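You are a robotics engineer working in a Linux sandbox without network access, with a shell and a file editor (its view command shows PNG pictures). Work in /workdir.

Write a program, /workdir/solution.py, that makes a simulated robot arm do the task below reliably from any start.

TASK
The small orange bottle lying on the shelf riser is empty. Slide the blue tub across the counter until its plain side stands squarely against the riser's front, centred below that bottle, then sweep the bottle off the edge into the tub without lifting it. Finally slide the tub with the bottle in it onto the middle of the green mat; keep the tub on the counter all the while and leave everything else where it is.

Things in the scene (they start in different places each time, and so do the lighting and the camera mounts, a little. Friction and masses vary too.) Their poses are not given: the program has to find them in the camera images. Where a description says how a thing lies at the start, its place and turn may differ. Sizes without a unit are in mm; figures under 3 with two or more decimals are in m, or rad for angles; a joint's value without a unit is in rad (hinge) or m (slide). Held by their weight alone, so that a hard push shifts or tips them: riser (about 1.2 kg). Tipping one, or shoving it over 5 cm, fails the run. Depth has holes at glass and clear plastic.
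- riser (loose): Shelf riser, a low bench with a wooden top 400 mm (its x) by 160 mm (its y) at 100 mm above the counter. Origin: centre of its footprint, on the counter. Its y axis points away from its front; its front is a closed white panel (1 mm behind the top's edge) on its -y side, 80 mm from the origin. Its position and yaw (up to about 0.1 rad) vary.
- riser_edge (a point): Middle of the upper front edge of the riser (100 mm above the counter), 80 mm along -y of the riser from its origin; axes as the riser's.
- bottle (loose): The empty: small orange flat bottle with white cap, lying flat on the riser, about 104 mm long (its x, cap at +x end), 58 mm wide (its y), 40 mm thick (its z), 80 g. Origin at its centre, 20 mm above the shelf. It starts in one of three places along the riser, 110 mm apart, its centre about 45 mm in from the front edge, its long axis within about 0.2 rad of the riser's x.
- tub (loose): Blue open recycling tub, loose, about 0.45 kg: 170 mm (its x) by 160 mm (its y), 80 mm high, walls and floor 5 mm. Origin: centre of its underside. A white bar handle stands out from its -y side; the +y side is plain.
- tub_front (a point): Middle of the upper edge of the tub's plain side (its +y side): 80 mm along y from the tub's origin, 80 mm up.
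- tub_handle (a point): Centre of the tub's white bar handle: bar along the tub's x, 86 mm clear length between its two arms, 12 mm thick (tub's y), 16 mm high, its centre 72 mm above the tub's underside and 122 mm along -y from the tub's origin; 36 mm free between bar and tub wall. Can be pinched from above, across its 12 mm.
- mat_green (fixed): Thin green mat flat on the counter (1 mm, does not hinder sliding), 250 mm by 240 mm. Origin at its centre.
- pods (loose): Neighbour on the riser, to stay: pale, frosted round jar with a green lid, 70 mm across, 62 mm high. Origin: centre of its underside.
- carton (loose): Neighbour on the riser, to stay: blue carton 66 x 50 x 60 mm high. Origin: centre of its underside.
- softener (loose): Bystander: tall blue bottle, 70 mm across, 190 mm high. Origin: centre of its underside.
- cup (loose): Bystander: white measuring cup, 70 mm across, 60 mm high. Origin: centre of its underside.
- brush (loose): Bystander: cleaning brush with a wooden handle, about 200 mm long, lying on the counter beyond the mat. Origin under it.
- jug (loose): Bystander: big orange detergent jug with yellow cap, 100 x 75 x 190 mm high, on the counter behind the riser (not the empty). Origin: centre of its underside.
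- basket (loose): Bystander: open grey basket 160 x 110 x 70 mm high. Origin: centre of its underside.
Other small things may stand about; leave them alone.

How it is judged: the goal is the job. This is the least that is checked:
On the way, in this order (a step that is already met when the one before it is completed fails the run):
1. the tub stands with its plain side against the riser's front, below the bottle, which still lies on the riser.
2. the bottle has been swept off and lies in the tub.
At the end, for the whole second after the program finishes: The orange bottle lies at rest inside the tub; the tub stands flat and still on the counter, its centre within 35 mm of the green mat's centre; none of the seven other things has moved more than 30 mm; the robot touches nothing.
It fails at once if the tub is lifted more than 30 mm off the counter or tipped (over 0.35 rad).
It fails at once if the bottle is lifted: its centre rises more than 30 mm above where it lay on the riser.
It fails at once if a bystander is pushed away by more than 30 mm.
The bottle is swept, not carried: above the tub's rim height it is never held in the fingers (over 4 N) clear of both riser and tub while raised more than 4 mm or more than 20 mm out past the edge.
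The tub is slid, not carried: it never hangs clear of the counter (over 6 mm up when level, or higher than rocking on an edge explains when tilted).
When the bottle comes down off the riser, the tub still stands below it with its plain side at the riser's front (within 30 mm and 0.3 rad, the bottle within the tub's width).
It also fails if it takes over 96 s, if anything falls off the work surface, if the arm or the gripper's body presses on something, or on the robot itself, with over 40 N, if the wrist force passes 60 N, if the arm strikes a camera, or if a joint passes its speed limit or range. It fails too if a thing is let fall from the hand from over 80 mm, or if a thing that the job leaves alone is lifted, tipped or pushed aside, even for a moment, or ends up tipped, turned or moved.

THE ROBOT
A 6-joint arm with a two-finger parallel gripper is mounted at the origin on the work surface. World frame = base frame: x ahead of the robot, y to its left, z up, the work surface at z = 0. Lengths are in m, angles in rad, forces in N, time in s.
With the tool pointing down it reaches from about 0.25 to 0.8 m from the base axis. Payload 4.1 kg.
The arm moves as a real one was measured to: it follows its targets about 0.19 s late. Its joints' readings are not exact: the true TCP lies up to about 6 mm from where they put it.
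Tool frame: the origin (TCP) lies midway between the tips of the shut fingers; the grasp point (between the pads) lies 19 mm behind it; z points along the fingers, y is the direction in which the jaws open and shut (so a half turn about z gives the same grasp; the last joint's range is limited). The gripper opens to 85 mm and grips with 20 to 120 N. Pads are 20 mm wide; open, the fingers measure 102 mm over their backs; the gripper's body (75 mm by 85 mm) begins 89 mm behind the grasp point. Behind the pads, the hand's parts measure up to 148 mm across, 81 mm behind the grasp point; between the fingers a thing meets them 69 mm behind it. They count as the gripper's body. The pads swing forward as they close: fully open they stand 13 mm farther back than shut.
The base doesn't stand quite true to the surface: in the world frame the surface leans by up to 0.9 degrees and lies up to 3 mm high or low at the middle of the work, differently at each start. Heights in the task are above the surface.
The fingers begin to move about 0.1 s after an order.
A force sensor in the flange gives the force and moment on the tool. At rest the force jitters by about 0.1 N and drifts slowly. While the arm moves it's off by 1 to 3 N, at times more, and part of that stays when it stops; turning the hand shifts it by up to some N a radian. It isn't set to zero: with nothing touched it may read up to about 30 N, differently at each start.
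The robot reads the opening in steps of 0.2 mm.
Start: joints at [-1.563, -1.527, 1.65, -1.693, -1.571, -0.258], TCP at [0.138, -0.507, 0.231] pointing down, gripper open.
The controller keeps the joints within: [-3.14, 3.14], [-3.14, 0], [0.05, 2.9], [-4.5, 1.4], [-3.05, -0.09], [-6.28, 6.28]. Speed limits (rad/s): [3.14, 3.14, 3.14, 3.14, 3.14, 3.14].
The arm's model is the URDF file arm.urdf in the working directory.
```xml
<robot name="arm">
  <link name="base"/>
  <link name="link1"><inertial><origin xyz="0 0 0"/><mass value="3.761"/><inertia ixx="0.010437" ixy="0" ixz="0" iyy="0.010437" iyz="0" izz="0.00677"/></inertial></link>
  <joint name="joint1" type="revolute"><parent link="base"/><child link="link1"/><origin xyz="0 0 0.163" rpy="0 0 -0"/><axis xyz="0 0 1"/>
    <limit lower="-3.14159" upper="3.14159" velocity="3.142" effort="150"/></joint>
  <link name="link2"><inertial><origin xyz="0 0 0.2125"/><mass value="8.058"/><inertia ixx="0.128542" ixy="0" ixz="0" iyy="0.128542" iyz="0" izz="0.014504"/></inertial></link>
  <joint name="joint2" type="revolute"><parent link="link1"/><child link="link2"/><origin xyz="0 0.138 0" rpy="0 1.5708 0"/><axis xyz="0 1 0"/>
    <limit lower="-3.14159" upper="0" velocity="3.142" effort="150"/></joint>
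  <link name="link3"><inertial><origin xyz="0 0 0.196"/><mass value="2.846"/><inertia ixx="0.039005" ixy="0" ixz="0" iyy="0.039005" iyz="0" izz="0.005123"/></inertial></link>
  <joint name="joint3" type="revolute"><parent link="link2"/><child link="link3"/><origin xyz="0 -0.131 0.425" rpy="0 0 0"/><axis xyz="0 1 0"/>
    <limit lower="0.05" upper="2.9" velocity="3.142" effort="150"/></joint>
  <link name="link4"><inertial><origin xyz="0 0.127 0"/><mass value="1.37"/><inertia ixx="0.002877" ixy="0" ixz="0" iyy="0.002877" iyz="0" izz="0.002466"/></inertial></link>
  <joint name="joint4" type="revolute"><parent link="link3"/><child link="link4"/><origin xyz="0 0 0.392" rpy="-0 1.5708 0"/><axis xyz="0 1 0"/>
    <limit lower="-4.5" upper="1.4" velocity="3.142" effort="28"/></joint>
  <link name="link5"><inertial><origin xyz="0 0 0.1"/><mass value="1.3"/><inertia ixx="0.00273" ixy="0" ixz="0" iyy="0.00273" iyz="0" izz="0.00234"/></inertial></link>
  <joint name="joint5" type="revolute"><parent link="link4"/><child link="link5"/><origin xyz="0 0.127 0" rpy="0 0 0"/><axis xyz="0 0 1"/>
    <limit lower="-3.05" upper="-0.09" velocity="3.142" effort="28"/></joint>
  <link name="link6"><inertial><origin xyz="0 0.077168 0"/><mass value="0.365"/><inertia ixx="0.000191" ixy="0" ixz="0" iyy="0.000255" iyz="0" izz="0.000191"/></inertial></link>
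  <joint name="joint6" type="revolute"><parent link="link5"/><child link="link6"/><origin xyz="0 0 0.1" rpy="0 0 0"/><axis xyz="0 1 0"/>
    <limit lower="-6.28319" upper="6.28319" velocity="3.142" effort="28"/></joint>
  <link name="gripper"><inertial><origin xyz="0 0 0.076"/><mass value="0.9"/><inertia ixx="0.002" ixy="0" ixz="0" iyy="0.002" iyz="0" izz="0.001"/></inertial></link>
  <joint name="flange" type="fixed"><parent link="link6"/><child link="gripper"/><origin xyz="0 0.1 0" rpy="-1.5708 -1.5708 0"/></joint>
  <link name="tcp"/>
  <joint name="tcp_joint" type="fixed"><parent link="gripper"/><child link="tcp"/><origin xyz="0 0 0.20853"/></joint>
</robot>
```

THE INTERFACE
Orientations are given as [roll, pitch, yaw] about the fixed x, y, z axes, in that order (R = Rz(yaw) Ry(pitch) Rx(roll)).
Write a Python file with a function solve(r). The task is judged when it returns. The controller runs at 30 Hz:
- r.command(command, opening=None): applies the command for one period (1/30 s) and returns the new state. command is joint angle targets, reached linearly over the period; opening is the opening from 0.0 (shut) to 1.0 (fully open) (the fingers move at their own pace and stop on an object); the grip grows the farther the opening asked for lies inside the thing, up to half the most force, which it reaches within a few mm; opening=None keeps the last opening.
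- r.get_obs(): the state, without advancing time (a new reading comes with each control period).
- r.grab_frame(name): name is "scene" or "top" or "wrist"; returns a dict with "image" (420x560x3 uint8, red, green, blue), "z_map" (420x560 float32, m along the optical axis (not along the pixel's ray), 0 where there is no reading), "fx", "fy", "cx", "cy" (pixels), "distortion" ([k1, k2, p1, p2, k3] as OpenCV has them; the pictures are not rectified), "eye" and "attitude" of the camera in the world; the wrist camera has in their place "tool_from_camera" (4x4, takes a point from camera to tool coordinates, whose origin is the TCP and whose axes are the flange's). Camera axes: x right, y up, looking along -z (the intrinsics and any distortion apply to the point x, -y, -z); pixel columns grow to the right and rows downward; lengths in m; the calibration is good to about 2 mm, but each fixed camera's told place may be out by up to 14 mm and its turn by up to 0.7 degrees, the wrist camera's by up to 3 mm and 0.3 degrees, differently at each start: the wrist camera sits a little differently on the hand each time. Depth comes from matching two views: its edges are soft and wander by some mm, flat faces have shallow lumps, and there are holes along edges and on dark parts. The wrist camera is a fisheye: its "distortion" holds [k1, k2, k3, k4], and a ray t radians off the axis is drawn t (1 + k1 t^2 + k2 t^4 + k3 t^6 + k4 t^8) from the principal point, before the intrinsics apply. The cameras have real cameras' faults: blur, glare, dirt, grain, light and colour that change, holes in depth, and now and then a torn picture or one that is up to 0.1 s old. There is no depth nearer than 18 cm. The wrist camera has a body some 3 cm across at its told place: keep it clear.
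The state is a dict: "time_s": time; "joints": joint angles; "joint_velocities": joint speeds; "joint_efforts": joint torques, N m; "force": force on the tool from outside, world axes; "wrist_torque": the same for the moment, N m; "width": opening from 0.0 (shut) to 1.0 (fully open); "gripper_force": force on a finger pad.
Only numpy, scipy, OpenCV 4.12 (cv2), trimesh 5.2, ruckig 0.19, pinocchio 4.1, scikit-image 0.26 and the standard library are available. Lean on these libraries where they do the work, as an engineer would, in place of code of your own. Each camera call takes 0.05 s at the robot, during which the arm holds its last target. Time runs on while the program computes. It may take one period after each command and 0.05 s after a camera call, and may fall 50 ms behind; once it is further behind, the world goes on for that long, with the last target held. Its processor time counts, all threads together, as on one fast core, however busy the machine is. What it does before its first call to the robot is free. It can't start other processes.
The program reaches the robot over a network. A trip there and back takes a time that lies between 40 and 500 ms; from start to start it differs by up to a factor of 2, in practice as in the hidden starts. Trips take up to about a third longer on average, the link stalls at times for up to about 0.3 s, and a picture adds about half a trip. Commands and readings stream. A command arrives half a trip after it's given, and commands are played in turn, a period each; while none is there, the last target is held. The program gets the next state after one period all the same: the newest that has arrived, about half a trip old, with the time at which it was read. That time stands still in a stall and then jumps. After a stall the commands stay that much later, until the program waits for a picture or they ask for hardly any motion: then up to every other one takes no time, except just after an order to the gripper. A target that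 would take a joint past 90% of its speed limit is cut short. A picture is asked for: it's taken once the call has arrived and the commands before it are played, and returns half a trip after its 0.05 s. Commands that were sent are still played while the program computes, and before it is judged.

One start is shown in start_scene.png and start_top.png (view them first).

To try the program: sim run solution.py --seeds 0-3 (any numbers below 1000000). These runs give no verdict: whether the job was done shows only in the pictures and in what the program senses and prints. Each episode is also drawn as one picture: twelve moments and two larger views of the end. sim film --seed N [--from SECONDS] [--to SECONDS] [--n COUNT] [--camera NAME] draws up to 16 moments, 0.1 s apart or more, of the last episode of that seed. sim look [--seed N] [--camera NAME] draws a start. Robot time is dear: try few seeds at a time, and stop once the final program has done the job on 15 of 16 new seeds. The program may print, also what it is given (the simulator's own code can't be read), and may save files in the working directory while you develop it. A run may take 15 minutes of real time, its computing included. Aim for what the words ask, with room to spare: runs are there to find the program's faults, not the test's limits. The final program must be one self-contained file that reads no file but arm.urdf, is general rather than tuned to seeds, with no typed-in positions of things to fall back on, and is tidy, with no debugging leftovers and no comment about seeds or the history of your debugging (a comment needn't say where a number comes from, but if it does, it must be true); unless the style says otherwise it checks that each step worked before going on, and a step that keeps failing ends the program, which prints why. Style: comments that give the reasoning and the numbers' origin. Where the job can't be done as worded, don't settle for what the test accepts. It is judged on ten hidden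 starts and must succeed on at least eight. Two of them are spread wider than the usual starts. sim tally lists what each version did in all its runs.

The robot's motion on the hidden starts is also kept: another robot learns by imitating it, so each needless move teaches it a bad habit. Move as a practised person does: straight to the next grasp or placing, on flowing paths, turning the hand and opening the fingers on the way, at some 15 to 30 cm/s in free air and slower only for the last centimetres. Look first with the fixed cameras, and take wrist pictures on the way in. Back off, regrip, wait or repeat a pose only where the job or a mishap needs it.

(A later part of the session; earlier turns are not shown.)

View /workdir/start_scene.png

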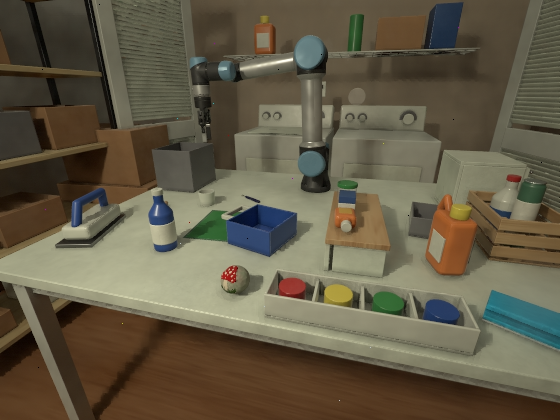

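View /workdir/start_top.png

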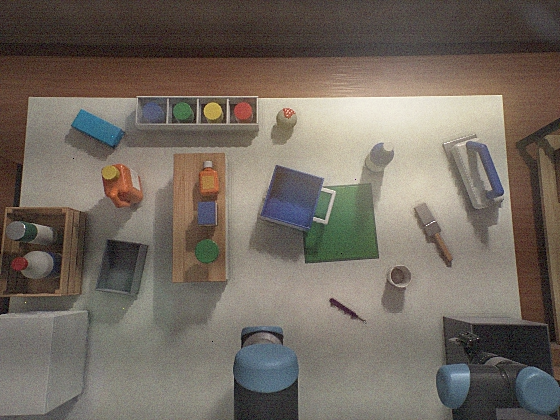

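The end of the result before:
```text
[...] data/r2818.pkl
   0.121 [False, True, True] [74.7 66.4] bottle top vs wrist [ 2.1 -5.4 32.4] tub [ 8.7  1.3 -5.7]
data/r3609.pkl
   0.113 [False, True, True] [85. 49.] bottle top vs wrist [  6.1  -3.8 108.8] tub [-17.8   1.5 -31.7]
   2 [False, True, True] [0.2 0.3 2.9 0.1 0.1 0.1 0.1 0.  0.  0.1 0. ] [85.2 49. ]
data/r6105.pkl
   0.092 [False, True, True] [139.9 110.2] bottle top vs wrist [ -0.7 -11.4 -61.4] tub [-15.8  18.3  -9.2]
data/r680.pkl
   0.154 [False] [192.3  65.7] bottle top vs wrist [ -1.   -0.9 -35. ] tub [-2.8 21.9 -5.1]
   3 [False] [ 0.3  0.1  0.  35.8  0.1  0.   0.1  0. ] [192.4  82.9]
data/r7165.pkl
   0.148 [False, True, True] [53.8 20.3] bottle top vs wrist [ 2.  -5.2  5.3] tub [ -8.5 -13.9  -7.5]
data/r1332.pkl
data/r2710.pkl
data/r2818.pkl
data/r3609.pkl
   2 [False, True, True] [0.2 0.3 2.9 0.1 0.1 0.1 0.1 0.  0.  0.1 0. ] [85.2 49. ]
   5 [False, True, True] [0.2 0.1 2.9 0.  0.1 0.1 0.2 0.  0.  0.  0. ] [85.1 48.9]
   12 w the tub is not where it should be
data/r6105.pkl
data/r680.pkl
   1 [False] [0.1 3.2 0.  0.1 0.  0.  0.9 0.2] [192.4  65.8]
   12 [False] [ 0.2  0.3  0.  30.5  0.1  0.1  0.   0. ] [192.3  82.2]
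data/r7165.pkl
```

```bash
cd /workdir; cat solution.py tail.py > dev.py; sim run dev.py --seeds 103,107 | grep -v drawn
```

```text
seed 103: ran (22.23 s, 0.43 s of it while the program computed)
  peaks (forces smoothed over 0.04 s; joint_speed as a share of its limit): {'wrist_N': 9.42, 'joint_speed': 0.22}
  printed:
      stop: measured past prediction -2.7 mm, cmd 0.8, trim -0.1, room 0.190
    Tub at the riser: gap -1.3 mm, -1.4 mm off centre, 0.001 rad askew.
    The bottle is in the tub.
      mat room 0.068 [0. 0. 0.]
    Tub on the mat, 6.0 mm from its middle.
    key 680 pictures 6
      riser shove [-1.   1.5] -0.0095
seed 107: ran (21.7 s, 0.6 s of it while the program computed)
  peaks (forces smoothed over 0.04 s; joint_speed as a share of its limit): {'wrist_N': 7.38, 'joint_speed': 0.18}
  printed:
      stop: measured past prediction -2.2 mm, cmd 0.8, trim 0.5, room 0.113
    Tub at the riser: gap -3.0 mm, 0.7 mm off centre, 0.002 rad askew.
    The bottle is in the tub.
      mat room 0.090 [0. 0. 0.]
    Tub on the mat, 3.7 mm from its middle.
    key 9913 pictures 6
      riser shove [-0.5  0.5] -0.0048
2 run
```

```bash
cd /workdir; md5sum solution.py; sim run solution.py --seeds 200-207 | tee a.txt
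```

```text
283c699043f15b7d7b1fa0a8f595be73  solution.py
seed 200: ran (21.42 s, 0.83 s of it while the program computed)
  peaks (forces smoothed over 0.04 s; joint_speed as a share of its limit): {'wrist_N': 12.16, 'joint_speed': 0.18}
  printed:
    Tub at the riser: gap -1.7 mm, -4.4 mm off centre, -0.004 rad askew.
    The bottle is in the tub.
    Tub on the mat, 6.4 mm from its middle.
seed 201: ran (21.35 s, 0.63 s of it while the program computed)
  peaks (forces smoothed over 0.04 s; joint_speed as a share of its limit): {'wrist_N': 13.79, 'joint_speed': 0.19}
  printed:
    Tub at the riser: gap -1.7 mm, -1.4 mm off centre, -0.001 rad askew.
    The bottle is in the tub.
    Tub on the mat, 6.3 mm from its middle.
seed 202: ran (22.28 s, 0.5 s of it while the program computed)
  peaks (forces smoothed over 0.04 s; joint_speed as a share of its limit): {'wrist_N': 8.19, 'joint_speed': 0.18}
  printed:
    Tub at the riser: gap -1.5 mm, -1.5 mm off centre, -0.017 rad askew.
    The bottle is in the tub.
    Tub on the mat, 7.2 mm from its middle.
seed 203: ran (22.18 s, 0.94 s of it while the program computed)
  peaks (forces smoothed over 0.04 s; joint_speed as a share of its limit): {'wrist_N': 9.99, 'joint_speed': 0.18}
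  printed:
    Tub at the riser: gap -2.0 mm, -3.5 mm off centre, -0.003 rad askew.
    The bottle is in the tub.
    Tub on the mat, 8.5 mm from its middle.
seed 204: ran (22.19 s, 0.57 s of it while the program computed)
  peaks (forces smoothed over 0.04 s; joint_speed as a share of its limit): {'wrist_N': 10.26, 'joint_speed': 0.23}
  printed:
    Tub at the riser: gap 0.1 mm, 2.0 mm off centre, 0.002 rad askew.
    The bottle is in the tub.
    Tub on the mat, 4.6 mm from its middle.
seed 205: ran (21.28 s, 1.04 s of it while the program computed)
  peaks (forces smoothed over 0.04 s; joint_speed as a share of its limit): {'wrist_N': 9.37, 'joint_speed': 0.23}
  printed:
    Tub at the riser: gap -3.3 mm, -4.6 mm off centre, -0.001 rad askew.
    The bottle is in the tub.
    Tub on the mat, 5.0 mm from its middle.
seed 206: ran (23.54 s, 0.57 s of it while the program computed)
  peaks (forces smoothed over 0.04 s; joint_speed as a share of its limit): {'wrist_N': 14.09, 'joint_speed': 0.24}
  printed:
    Tub at the riser: gap -1.0 mm, -3.3 mm off centre, 0.011 rad askew.
    The bottle is in the tub.
    Tub on the mat, 2.6 mm from its middle.
seed 207: ran (22.26 s, 0.72 s of it while the program computed)
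  peaks (forces smoothed over 0.04 s; joint_speed as a share of its limit): {'wrist_N': 11.23, 'joint_speed': 0.23}
  printed:
    Tub at the riser: gap -4.1 mm, -2.4 mm off centre, -0.003 rad askew.
    The bottle is in the tub.
    Tub on the mat, 5.8 mm from its middle.
seed 200 drawn, picture: /workdir/pics/film_29_200.png
seed 201 drawn, picture: /workdir/pics/film_29_201.png
seed 202 drawn, picture: /workdir/pics/film_29_202.png
seed 203 drawn, picture: /workdir/pics/film_29_203.png
seed 204 drawn, picture: /workdir/pics/film_29_204.png
seed 205 drawn, picture: /workdir/pics/film_29_205.png
seed 206 drawn, picture: /workdir/pics/film_29_206.png
seed 207 drawn, picture: /workdir/pics/film_29_207.png
8 run
```

```bash
cd /workdir; sim run solution.py --seeds 208-215 | tee b.txt; python - <<'E'
import cv2,glob,numpy as np
for n,rg in(('m.png',range(200,208)),('m2.png',range(208,216))):
    ims=[]
    for s in rg:
        im=cv2.imread(glob.glob(f'pics/film_*_{s}.png')[0]); 
        t=np.hstack([cv2.resize(im[0:225,0:300],(400,300)),cv2.resize(im[450:675,900:1200],(400,300)),cv2.resize(im[675:,:600],(400,300))]); cv2.putText(t,str(s),(5,290),0,.7,(0,255,255),2); ims.append(t)
    cv2.imwrite(n,np.vstack([np.hstack(ims[i:i+2]) for i in range(0,8,2)]))
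E
```

View /workdir/m.png

View /workdir/m2.png

```text
seed 208: ran (24.12 s, 0.57 s of it while the program computed)
  peaks (forces smoothed over 0.04 s; joint_speed as a share of its limit): {'wrist_N': 8.49, 'joint_speed': 0.2}
  printed:
    Tub at the riser: gap -0.5 mm, -3.1 mm off centre, -0.027 rad askew.
    The bottle is in the tub.
    Tub on the mat, 2.9 mm from its middle.
seed 209: ran (23.14 s, 0.74 s of it while the program computed)
  peaks (forces smoothed over 0.04 s; joint_speed as a share of its limit): {'wrist_N': 11.91, 'joint_speed': 0.22}
  printed:
    Tub at the riser: gap 0.1 mm, -6.1 mm off centre, -0.005 rad askew.
    The bottle is in the tub.
    Tub on the mat, 8.5 mm from its middle.
seed 210: ran (22.97 s, 0.71 s of it while the program computed)
  peaks (forces smoothed over 0.04 s; joint_speed as a share of its limit): {'wrist_N': 9.92, 'joint_speed': 0.22}
  printed:
    Tub at the riser: gap -0.6 mm, -5.3 mm off centre, -0.004 rad askew.
    The bottle is in the tub.
    Tub on the mat, 4.8 mm from its middle.
seed 211: ran (23.2 s, 0.83 s of it while the program computed)
  peaks (forces smoothed over 0.04 s; joint_speed as a share of its limit): {'wrist_N': 8.27, 'joint_speed': 0.18}
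  printed:
    Tub at the riser: gap -2.6 mm, 0.6 mm off centre, -0.002 rad askew.
    The bottle is in the tub.
    Tub on the mat, 5.1 mm from its middle.
seed 212: ran (20.98 s, 0.23 s of it while the program computed)
  peaks (forces smoothed over 0.04 s; joint_speed as a share of its limit): {'wrist_N': 9.16, 'joint_speed': 0.19}
  printed:
    Tub at the riser: gap -1.6 mm, -0.6 mm off centre, -0.009 rad askew.
    The bottle is in the tub.
    Tub on the mat, 4.7 mm from its middle.
seed 213: ran (22.04 s, 0.26 s of it while the program computed)
  peaks (forces smoothed over 0.04 s; joint_speed as a share of its limit): {'wrist_N': 10.86, 'joint_speed': 0.2}
  printed:
    Tub at the riser: gap -1.6 mm, -7.6 mm off centre, -0.005 rad askew.
    The bottle is in the tub.
    Tub on the mat, 3.9 mm from its middle.
seed 214: ran (23.16 s, 0.48 s of it while the program computed)
  peaks (forces smoothed over 0.04 s; joint_speed as a share of its limit): {'wrist_N': 13.61, 'joint_speed': 0.24}
  printed:
    Tub at the riser: gap 0.5 mm, -0.9 mm off centre, -0.006 rad askew.
    The bottle is in the tub.
    Tub on the mat, 3.5 mm from its middle.
seed 215: ran (23.43 s, 0.42 s of it while the program computed)
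  peaks (forces smoothed over 0.04 s; joint_speed as a share of its limit): {'wrist_N': 10.62, 'joint_speed': 0.18}
  printed:
    Tub at the riser: gap 0.1 mm, -1.6 mm off centre, -0.011 rad askew.
    The bottle is in the tub.
    Tub on the mat, 4.5 mm from its middle.
seed 208 drawn, picture: /workdir/pics/film_37_208.png
seed 209 drawn, picture: /workdir/pics/film_37_209.png
seed 210 drawn, picture: /workdir/pics/film_37_210.png
seed 211 drawn, picture: /workdir/pics/film_37_211.png
seed 212 drawn, picture: /workdir/pics/film_37_212.png
seed 213 drawn, picture: /workdir/pics/film_37_213.png
seed 214 drawn, picture: /workdir/pics/film_37_214.png
seed 215 drawn, picture: /workdir/pics/film_37_215.png
8 run
```

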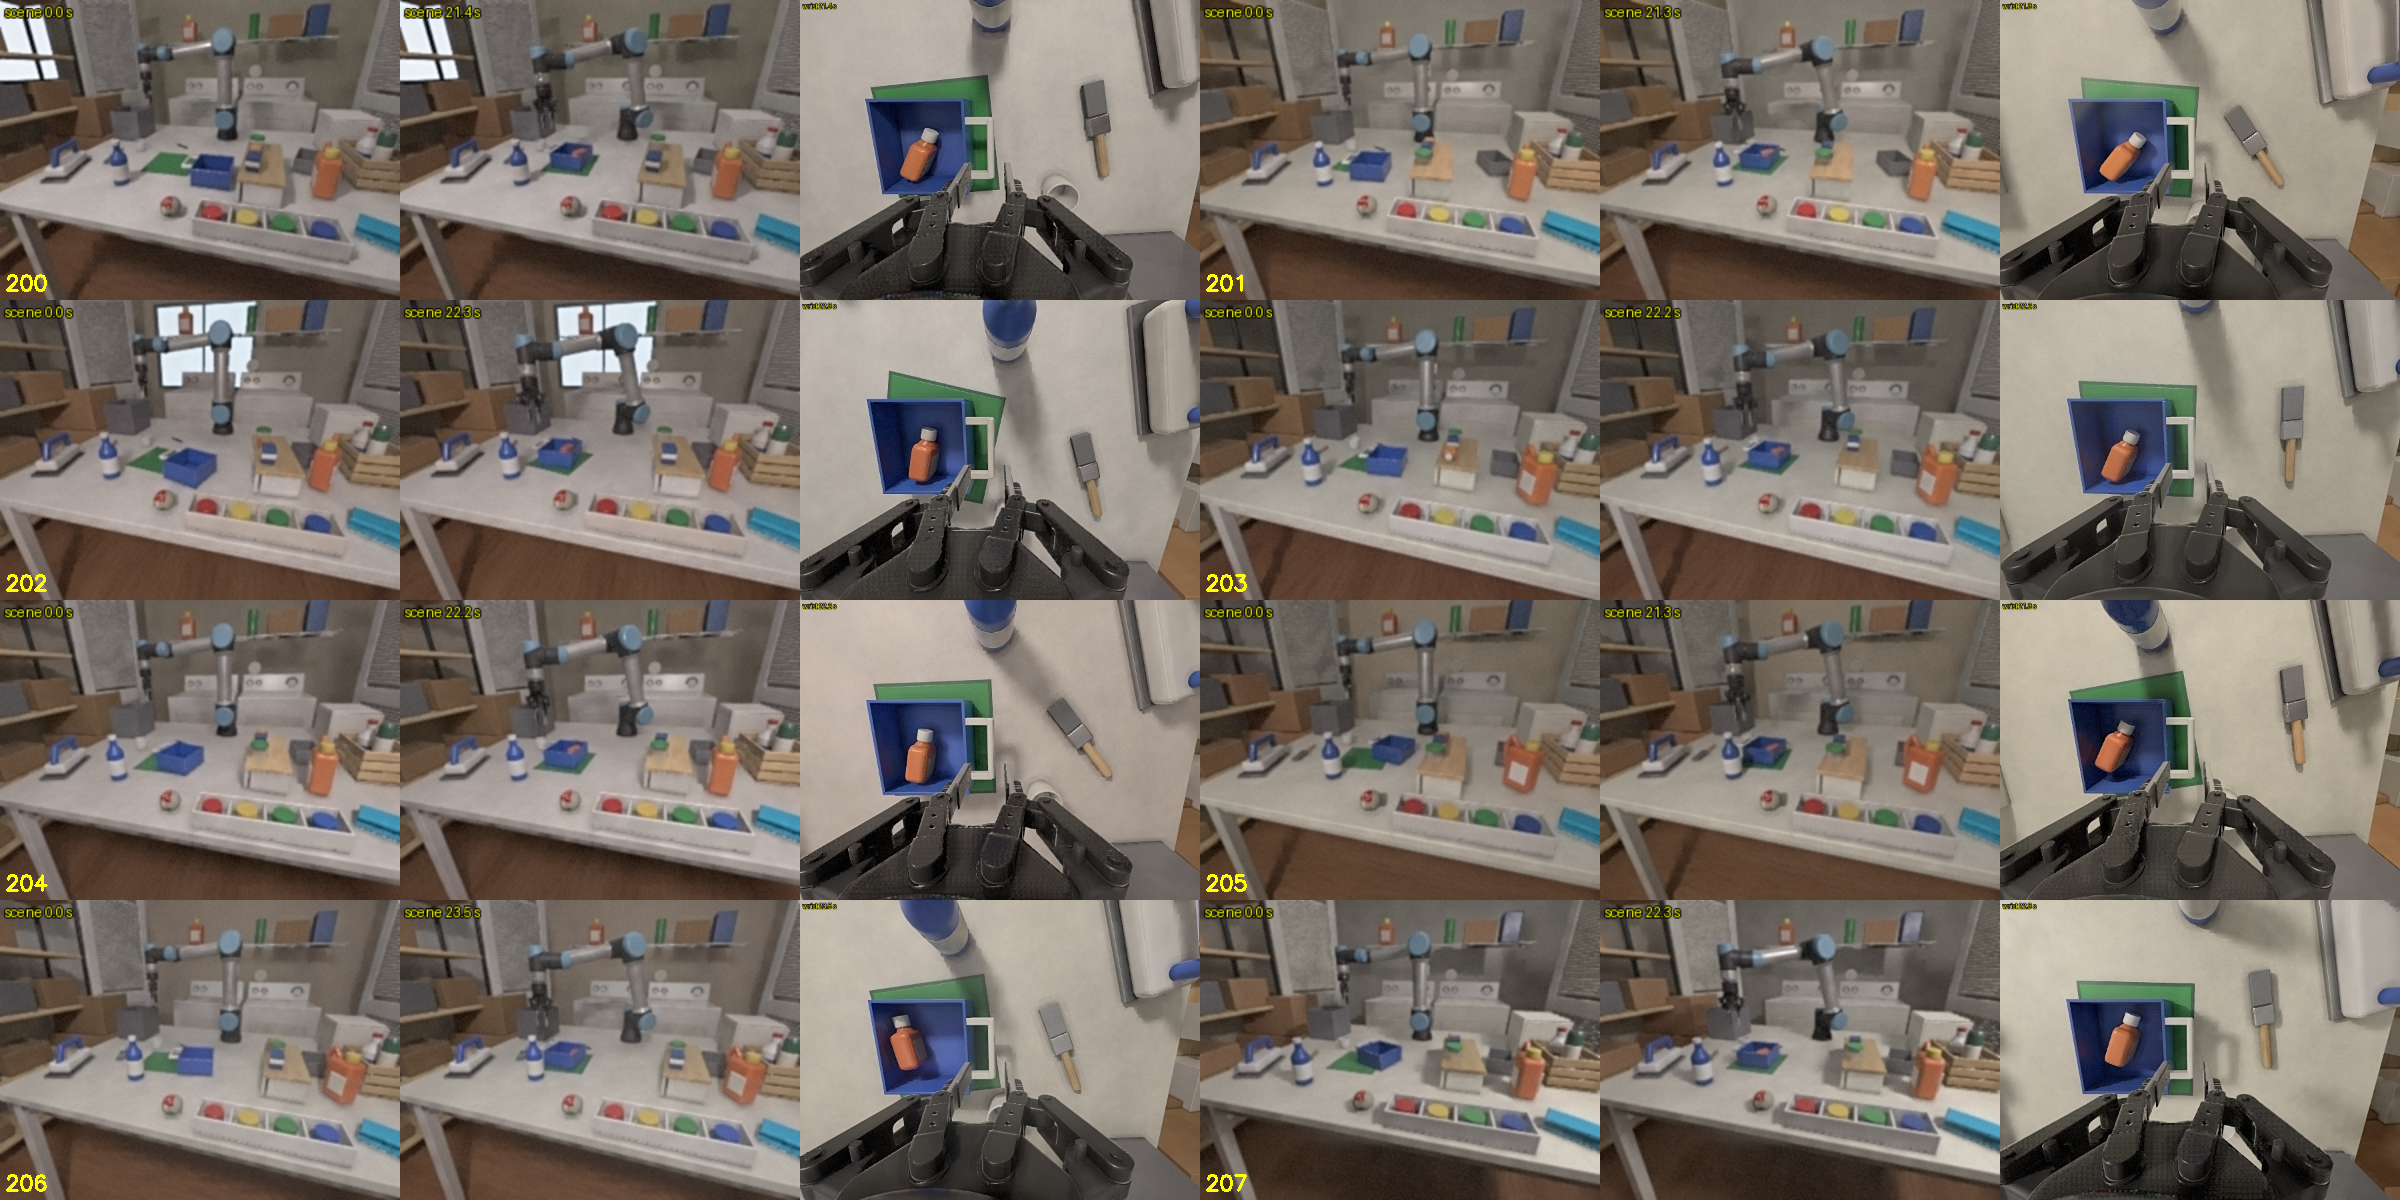

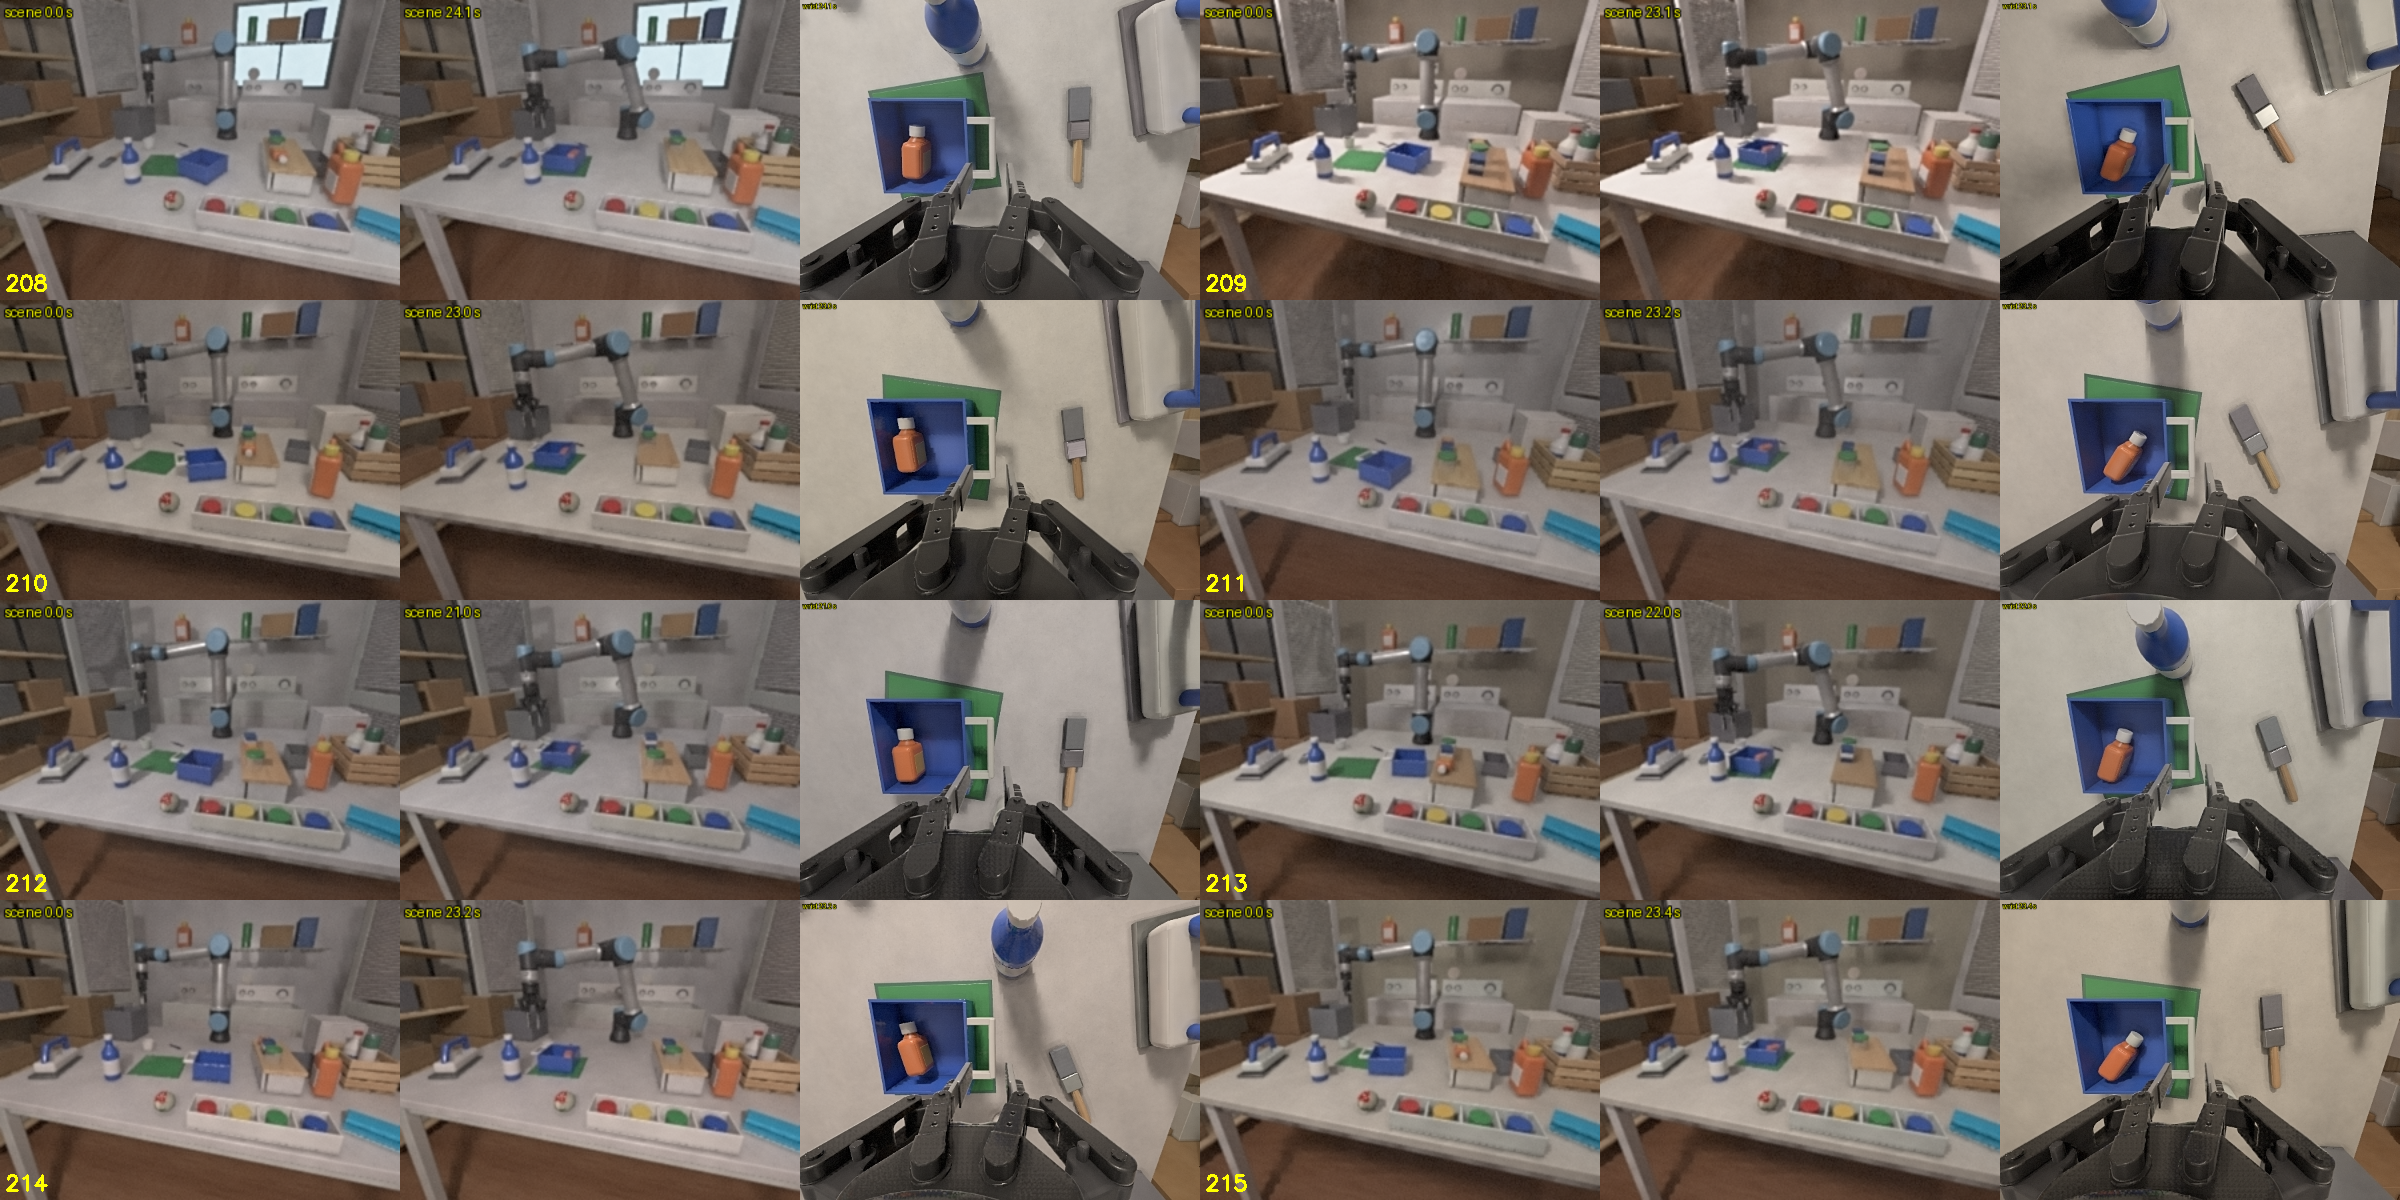

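```bash
cd /workdir; md5sum solution.py; sim tally; mkdir -p dev; mv cap.py v*.py t*.py pl.py cal.py dev.py devf.py faults.py m*.png *.txt data dev/ ; rm -rf __pycache__; ls; grep -c "" solution.py; grep -n -i "seed\|dbg\|pickle\|open(" solution.py
```

```text
283c699043f15b7d7b1fa0a8f595be73  solution.py
version 1, cap.py: 3 runs, on seeds 1-3; peak wrist force 2 N, highest fall 0 mm, largest shift of a thing to be left alone 0 mm
version 2, solution.py: 2 runs, on seeds 1-2; peak wrist force 20 N, highest fall 59 mm, largest shift of a thing to be left alone 4 mm
version 3, dev.py: 4 runs, on seeds 3-6; peak wrist force 16 N, highest fall 48 mm, largest shift of a thing to be left alone 3 mm
version 4, devf.py: 1 runs, on seeds 7; peak wrist force 9 N, highest fall 50 mm, largest shift of a thing to be left alone 2 mm
version 5, solution.py: 8 runs, on seeds 100-107; peak wrist force 14 N, highest fall 60 mm, largest shift of a thing to be left alone 3 mm
version 6, dev.py: 1 runs, on seeds 103; peak wrist force 9 N, highest fall 0 mm, largest shift of a thing to be left alone 0 mm
version 7, dev.py: 2 runs, on seeds 103,107; peak wrist force 9 N, highest fall 43 mm, largest shift of a thing to be left alone 1 mm
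version 8, solution.py as it stands: 16 runs, on seeds 200-215; peak wrist force 14 N, highest fall 61 mm, largest shift of a thing to be left alone 2 mm
arm.urdf
dev
pics
solution.py
start_scene.png
start_top.png
835
```

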